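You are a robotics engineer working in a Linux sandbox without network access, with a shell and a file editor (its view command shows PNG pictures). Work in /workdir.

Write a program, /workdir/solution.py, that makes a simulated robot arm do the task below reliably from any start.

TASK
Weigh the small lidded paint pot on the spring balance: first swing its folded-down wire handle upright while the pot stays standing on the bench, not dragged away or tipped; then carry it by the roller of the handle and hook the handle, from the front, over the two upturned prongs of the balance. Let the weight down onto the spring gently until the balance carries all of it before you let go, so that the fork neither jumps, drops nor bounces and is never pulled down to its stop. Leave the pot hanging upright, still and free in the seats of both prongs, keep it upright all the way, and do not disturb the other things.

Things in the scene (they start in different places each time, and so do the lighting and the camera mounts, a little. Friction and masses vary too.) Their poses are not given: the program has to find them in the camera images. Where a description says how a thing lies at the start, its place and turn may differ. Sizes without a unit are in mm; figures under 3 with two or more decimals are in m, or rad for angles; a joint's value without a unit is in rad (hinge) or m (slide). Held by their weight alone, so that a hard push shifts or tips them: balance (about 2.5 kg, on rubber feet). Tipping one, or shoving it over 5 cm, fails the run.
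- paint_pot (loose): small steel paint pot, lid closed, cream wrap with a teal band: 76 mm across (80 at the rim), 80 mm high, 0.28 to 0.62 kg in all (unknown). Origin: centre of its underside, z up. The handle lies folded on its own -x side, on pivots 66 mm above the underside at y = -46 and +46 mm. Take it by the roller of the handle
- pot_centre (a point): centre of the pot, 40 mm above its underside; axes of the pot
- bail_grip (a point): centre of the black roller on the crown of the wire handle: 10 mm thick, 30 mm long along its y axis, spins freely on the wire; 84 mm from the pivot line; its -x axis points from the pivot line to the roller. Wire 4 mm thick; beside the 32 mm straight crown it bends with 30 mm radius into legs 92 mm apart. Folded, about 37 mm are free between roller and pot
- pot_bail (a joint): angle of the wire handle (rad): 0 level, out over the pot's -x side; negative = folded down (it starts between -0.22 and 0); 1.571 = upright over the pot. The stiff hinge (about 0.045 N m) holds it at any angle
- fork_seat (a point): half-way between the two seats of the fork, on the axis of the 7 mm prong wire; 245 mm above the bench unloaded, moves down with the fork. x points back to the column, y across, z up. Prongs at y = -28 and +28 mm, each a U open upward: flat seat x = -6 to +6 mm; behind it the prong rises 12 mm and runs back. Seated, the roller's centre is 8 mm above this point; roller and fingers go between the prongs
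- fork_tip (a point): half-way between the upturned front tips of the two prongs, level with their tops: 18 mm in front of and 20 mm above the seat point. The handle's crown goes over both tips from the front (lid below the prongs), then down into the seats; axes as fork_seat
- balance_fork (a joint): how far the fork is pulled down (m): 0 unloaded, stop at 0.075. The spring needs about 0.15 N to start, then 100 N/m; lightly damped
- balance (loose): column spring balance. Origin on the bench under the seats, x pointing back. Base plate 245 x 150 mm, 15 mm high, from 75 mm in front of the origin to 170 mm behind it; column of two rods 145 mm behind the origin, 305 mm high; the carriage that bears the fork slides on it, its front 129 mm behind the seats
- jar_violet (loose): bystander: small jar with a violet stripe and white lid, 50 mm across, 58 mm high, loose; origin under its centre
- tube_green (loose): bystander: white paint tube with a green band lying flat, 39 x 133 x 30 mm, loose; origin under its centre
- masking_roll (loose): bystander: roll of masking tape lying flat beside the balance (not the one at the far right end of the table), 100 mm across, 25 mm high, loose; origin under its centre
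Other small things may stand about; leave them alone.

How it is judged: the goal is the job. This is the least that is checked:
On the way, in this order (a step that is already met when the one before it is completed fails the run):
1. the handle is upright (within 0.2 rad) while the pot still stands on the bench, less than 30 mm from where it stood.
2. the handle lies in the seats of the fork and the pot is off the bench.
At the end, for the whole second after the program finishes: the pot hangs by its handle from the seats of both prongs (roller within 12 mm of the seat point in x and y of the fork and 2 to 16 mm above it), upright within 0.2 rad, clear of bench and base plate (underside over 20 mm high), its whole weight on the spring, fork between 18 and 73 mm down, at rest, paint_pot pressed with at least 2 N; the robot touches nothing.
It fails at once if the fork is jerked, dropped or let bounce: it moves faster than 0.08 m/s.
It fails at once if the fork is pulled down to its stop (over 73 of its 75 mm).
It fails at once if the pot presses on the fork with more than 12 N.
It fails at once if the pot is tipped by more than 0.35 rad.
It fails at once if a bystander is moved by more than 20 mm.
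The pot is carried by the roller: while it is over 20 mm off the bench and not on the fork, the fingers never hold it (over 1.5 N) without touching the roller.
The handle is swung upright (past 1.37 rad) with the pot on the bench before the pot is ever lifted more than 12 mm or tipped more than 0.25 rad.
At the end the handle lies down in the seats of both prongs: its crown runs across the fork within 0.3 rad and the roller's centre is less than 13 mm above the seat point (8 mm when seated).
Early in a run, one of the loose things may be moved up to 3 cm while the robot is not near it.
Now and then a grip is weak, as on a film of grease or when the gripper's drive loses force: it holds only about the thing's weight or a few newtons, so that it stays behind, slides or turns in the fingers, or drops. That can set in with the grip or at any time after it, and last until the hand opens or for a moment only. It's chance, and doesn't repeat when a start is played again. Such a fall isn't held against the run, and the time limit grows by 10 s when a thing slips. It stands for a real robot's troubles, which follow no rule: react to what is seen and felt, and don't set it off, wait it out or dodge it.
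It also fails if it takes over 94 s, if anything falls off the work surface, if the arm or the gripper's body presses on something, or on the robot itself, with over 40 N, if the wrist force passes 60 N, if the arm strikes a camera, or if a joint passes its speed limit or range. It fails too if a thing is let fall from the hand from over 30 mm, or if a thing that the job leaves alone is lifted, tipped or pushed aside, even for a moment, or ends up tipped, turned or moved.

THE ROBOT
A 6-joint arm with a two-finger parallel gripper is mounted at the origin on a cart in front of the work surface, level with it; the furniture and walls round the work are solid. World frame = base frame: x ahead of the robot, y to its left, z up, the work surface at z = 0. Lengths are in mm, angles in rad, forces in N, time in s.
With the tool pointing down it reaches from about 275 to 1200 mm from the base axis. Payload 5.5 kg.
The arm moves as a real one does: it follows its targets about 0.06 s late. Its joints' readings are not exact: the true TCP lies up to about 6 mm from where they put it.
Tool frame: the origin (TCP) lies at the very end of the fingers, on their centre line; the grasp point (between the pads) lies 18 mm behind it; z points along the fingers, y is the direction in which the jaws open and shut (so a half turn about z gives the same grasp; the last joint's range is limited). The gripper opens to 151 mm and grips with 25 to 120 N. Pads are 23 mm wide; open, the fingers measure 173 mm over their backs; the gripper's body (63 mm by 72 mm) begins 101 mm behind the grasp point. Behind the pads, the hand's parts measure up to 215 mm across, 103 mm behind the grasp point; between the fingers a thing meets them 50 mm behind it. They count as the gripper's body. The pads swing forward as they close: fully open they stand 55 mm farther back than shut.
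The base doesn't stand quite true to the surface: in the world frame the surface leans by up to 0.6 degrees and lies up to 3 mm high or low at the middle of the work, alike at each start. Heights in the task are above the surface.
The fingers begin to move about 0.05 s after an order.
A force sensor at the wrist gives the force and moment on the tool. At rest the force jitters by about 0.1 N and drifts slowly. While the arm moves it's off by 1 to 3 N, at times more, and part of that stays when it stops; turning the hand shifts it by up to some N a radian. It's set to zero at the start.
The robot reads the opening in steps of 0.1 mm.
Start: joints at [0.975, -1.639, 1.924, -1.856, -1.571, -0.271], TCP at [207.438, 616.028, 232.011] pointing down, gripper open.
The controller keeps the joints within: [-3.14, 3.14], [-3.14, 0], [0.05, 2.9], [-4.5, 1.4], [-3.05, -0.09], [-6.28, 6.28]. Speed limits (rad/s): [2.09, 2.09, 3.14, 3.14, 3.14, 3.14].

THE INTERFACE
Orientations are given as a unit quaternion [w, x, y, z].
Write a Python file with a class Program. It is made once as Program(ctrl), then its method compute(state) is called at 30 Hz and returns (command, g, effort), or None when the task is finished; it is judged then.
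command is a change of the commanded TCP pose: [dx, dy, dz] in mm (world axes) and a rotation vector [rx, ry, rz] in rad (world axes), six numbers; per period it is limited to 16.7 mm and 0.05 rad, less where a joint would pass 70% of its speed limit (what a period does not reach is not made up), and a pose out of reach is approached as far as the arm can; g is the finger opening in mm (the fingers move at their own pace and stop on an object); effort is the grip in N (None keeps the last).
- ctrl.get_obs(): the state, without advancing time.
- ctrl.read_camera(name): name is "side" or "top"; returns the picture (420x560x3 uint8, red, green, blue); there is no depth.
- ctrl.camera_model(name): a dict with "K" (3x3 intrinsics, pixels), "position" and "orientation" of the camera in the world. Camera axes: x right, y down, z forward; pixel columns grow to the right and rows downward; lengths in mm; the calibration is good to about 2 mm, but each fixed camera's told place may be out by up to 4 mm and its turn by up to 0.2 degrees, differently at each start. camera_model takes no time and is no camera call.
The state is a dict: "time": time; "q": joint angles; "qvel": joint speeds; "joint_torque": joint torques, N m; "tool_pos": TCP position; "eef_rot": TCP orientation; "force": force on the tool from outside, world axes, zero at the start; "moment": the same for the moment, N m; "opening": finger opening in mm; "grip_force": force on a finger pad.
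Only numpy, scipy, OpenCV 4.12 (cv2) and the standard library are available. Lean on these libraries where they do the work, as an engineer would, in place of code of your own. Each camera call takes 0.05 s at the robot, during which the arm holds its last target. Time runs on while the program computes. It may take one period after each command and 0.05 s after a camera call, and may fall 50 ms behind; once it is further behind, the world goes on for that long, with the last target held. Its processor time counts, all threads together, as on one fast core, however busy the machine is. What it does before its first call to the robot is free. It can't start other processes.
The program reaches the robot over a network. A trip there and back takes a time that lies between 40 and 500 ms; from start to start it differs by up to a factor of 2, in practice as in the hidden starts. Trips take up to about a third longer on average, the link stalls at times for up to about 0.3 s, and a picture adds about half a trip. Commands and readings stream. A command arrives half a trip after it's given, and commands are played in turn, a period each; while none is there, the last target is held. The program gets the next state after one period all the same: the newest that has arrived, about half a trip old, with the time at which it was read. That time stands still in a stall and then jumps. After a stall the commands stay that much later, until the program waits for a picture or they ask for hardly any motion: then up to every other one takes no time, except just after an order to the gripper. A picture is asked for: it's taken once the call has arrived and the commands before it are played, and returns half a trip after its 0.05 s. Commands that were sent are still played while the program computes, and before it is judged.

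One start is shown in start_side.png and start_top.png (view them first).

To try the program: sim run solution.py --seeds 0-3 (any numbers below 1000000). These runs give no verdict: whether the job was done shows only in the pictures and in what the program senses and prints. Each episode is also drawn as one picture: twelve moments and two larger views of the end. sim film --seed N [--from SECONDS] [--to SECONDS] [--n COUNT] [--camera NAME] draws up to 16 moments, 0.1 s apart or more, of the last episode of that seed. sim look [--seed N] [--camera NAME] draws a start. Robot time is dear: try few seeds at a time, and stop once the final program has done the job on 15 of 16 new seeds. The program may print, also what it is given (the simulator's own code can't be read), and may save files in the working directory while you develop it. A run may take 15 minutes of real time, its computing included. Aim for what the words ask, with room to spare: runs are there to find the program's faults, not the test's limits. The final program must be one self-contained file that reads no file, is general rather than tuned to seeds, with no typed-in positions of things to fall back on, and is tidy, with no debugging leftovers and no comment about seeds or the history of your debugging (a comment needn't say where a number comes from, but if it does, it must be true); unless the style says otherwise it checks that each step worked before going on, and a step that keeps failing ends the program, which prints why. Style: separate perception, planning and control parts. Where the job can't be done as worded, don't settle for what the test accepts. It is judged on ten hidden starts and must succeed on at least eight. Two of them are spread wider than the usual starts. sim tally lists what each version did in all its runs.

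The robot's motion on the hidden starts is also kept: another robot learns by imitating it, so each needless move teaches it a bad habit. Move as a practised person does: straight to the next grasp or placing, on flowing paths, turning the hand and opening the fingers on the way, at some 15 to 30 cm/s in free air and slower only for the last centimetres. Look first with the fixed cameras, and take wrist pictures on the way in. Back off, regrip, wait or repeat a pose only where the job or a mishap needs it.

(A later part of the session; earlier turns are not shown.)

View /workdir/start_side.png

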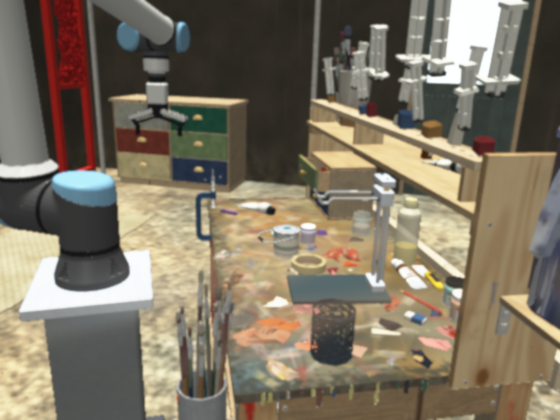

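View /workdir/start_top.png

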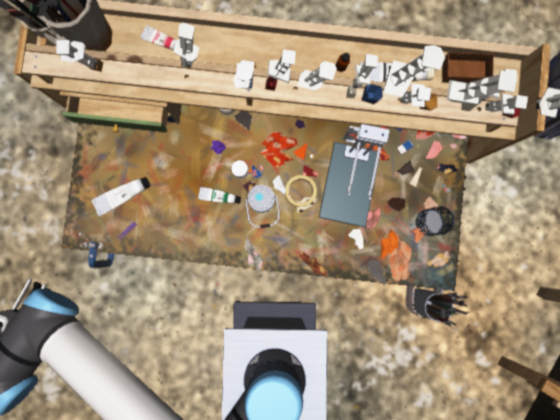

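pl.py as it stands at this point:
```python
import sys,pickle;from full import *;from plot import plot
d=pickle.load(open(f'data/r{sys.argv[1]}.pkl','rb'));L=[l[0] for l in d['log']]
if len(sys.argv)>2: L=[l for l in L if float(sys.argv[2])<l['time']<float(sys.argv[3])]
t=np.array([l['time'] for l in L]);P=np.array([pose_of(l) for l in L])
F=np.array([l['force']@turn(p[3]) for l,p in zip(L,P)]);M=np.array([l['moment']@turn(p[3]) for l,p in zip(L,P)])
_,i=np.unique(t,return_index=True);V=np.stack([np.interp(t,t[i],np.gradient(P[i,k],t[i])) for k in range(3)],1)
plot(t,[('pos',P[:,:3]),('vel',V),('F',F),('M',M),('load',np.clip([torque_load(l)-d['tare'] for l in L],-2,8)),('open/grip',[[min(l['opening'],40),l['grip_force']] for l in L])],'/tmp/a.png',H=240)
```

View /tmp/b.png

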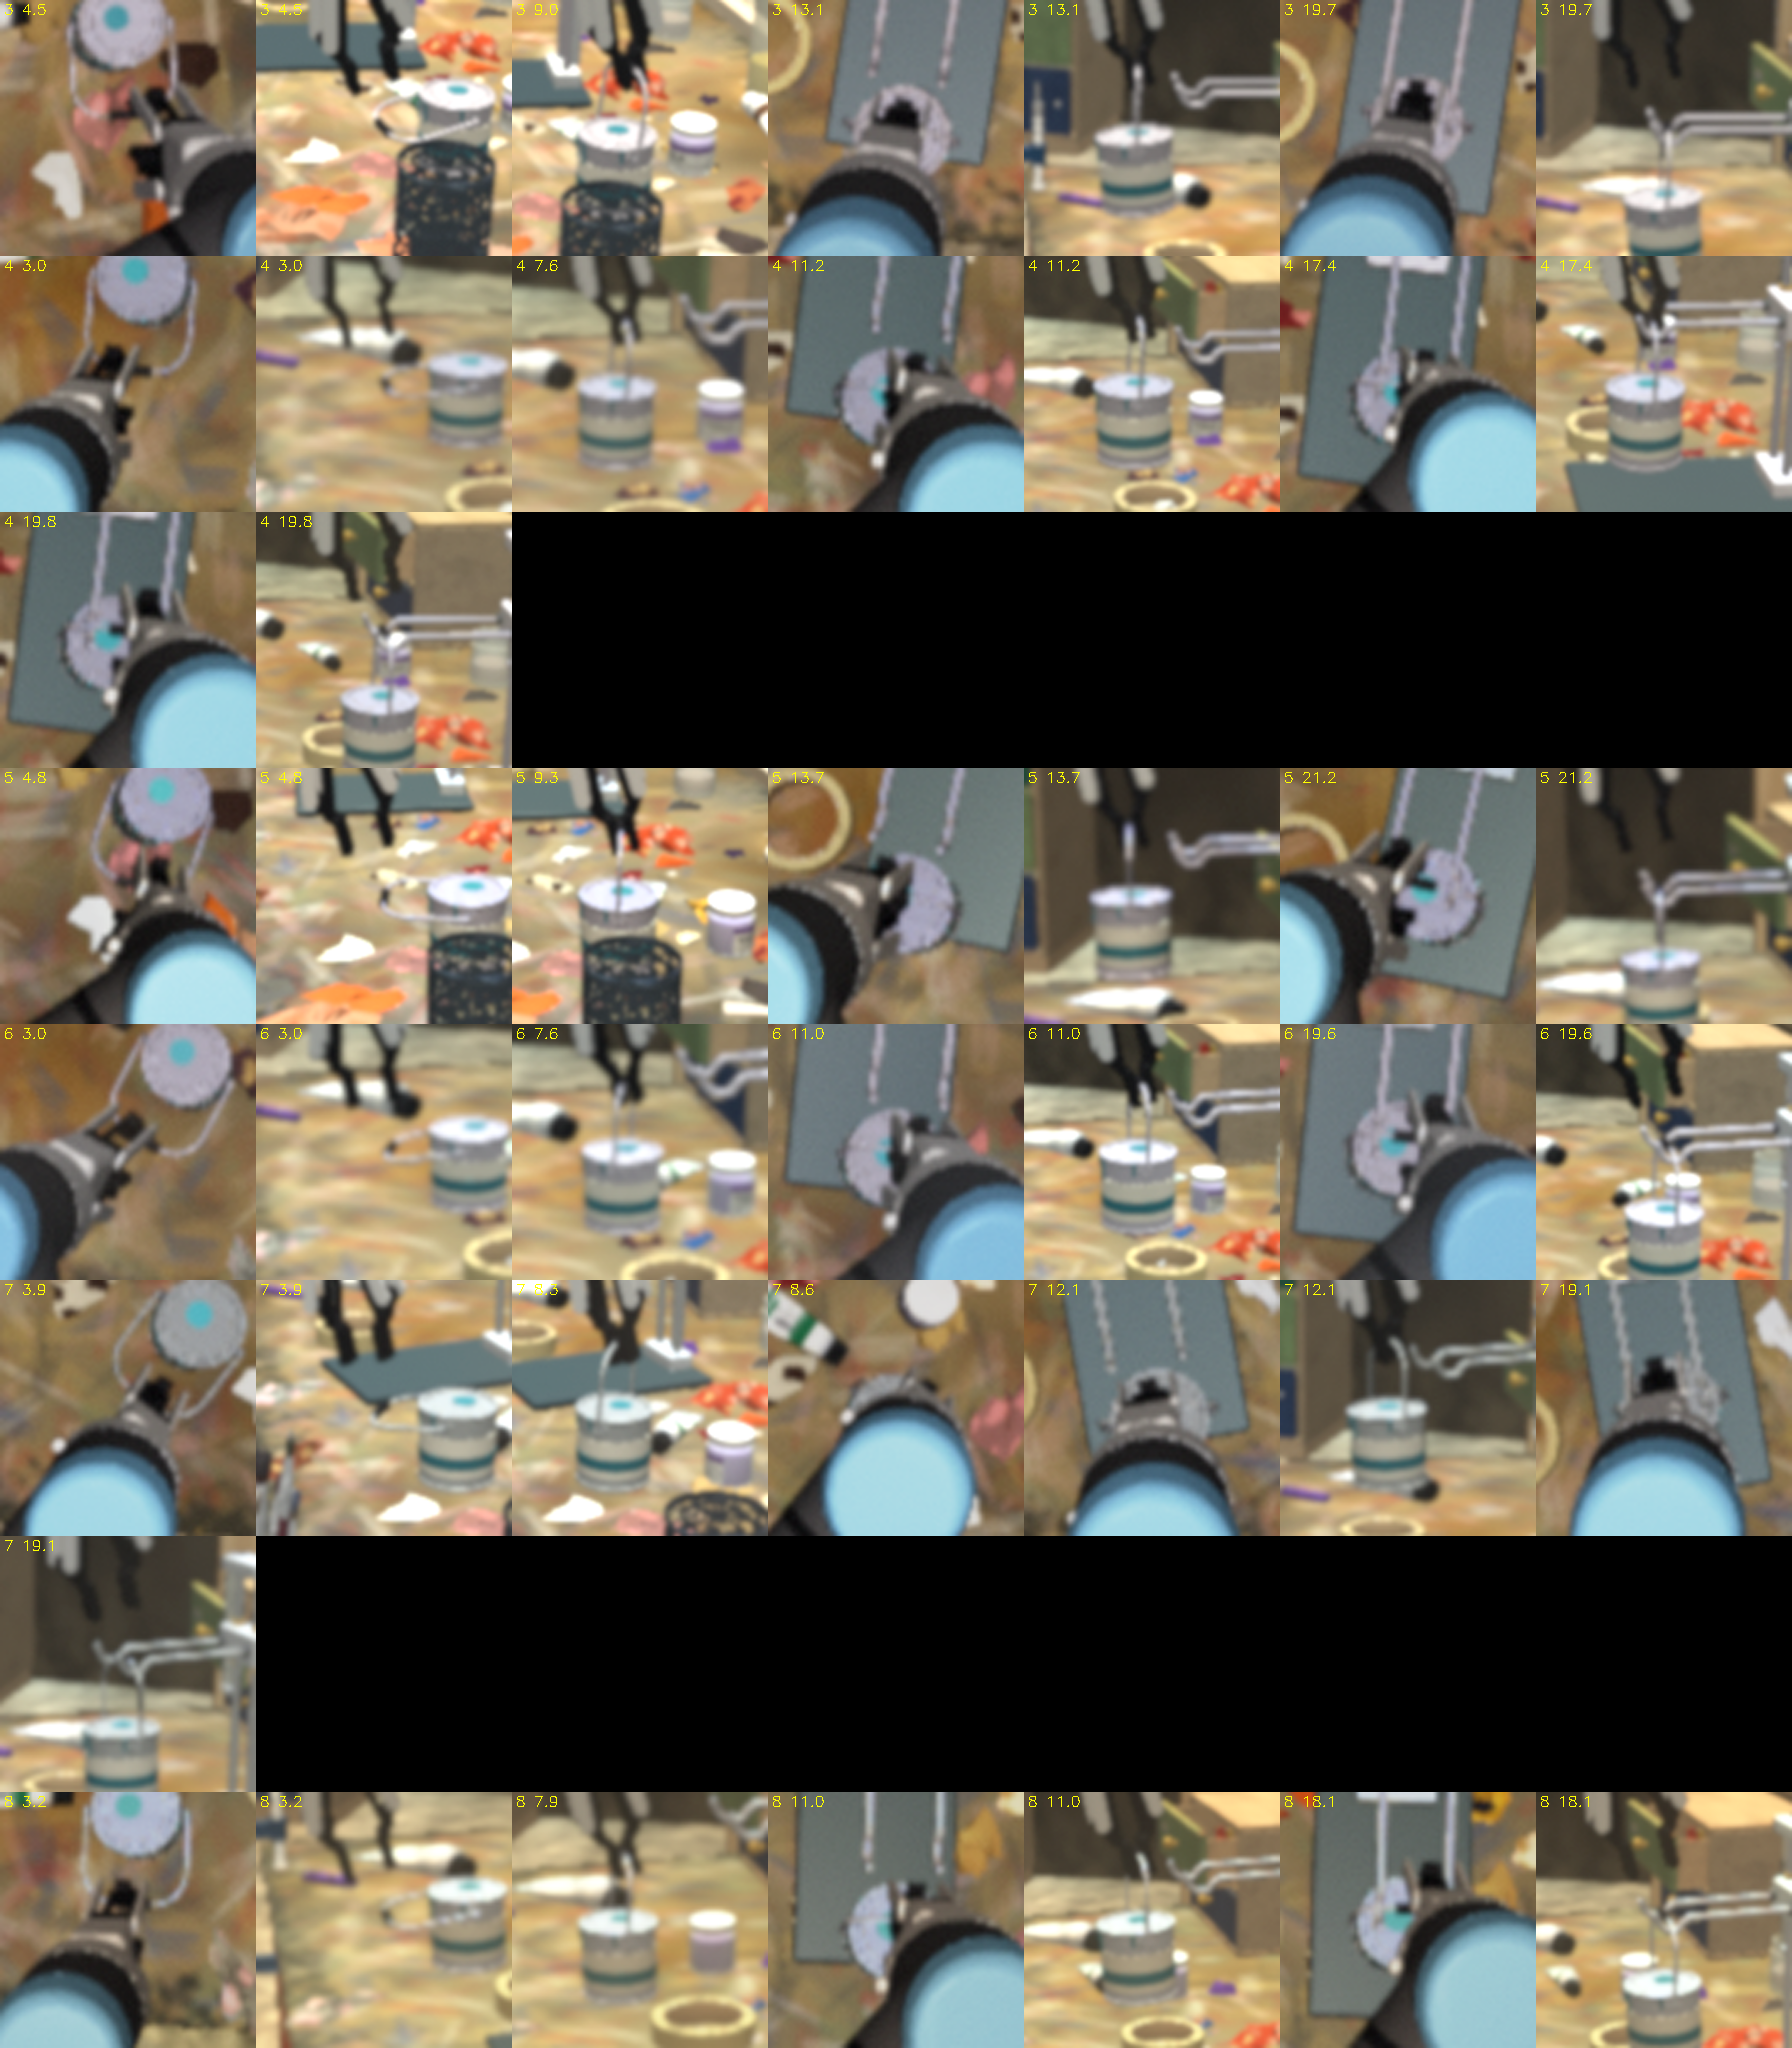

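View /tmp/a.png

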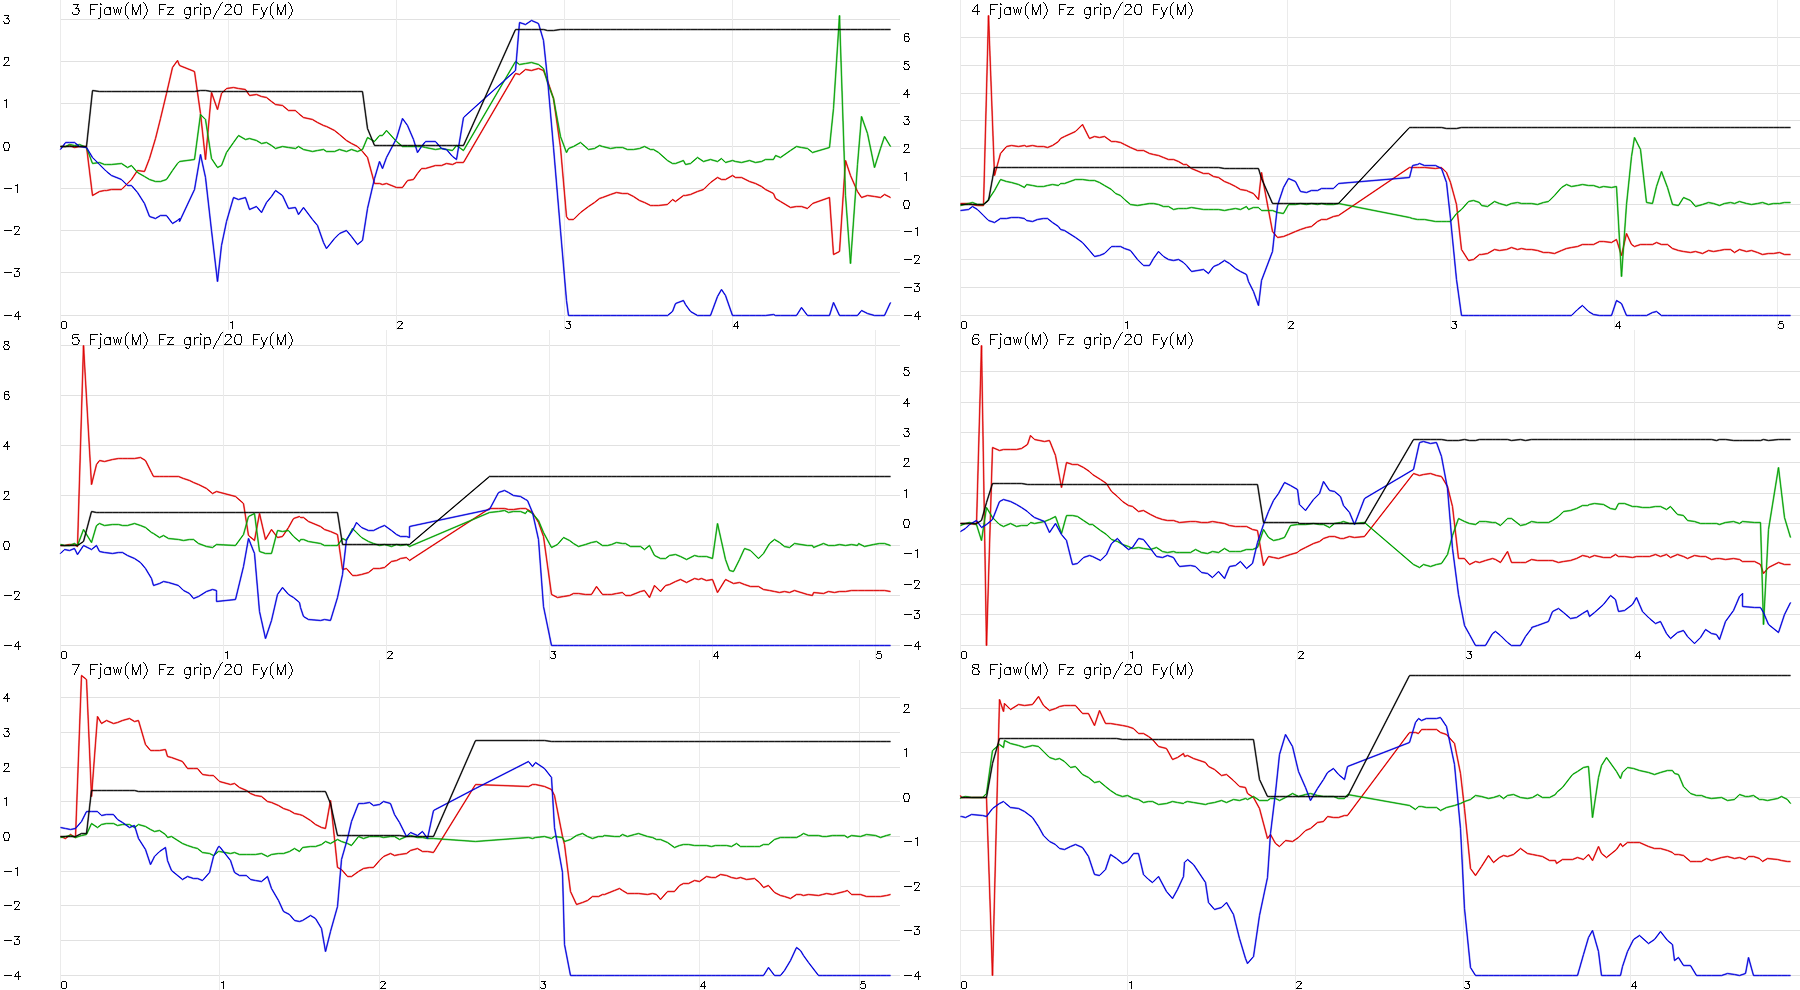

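```bash
cd /workdir; python3 pl.py 4 13 19.8; cp /tmp/a.png /tmp/b.png; python3 pl.py 6 13 19.6
```

View /tmp/b.png

View /tmp/a.png

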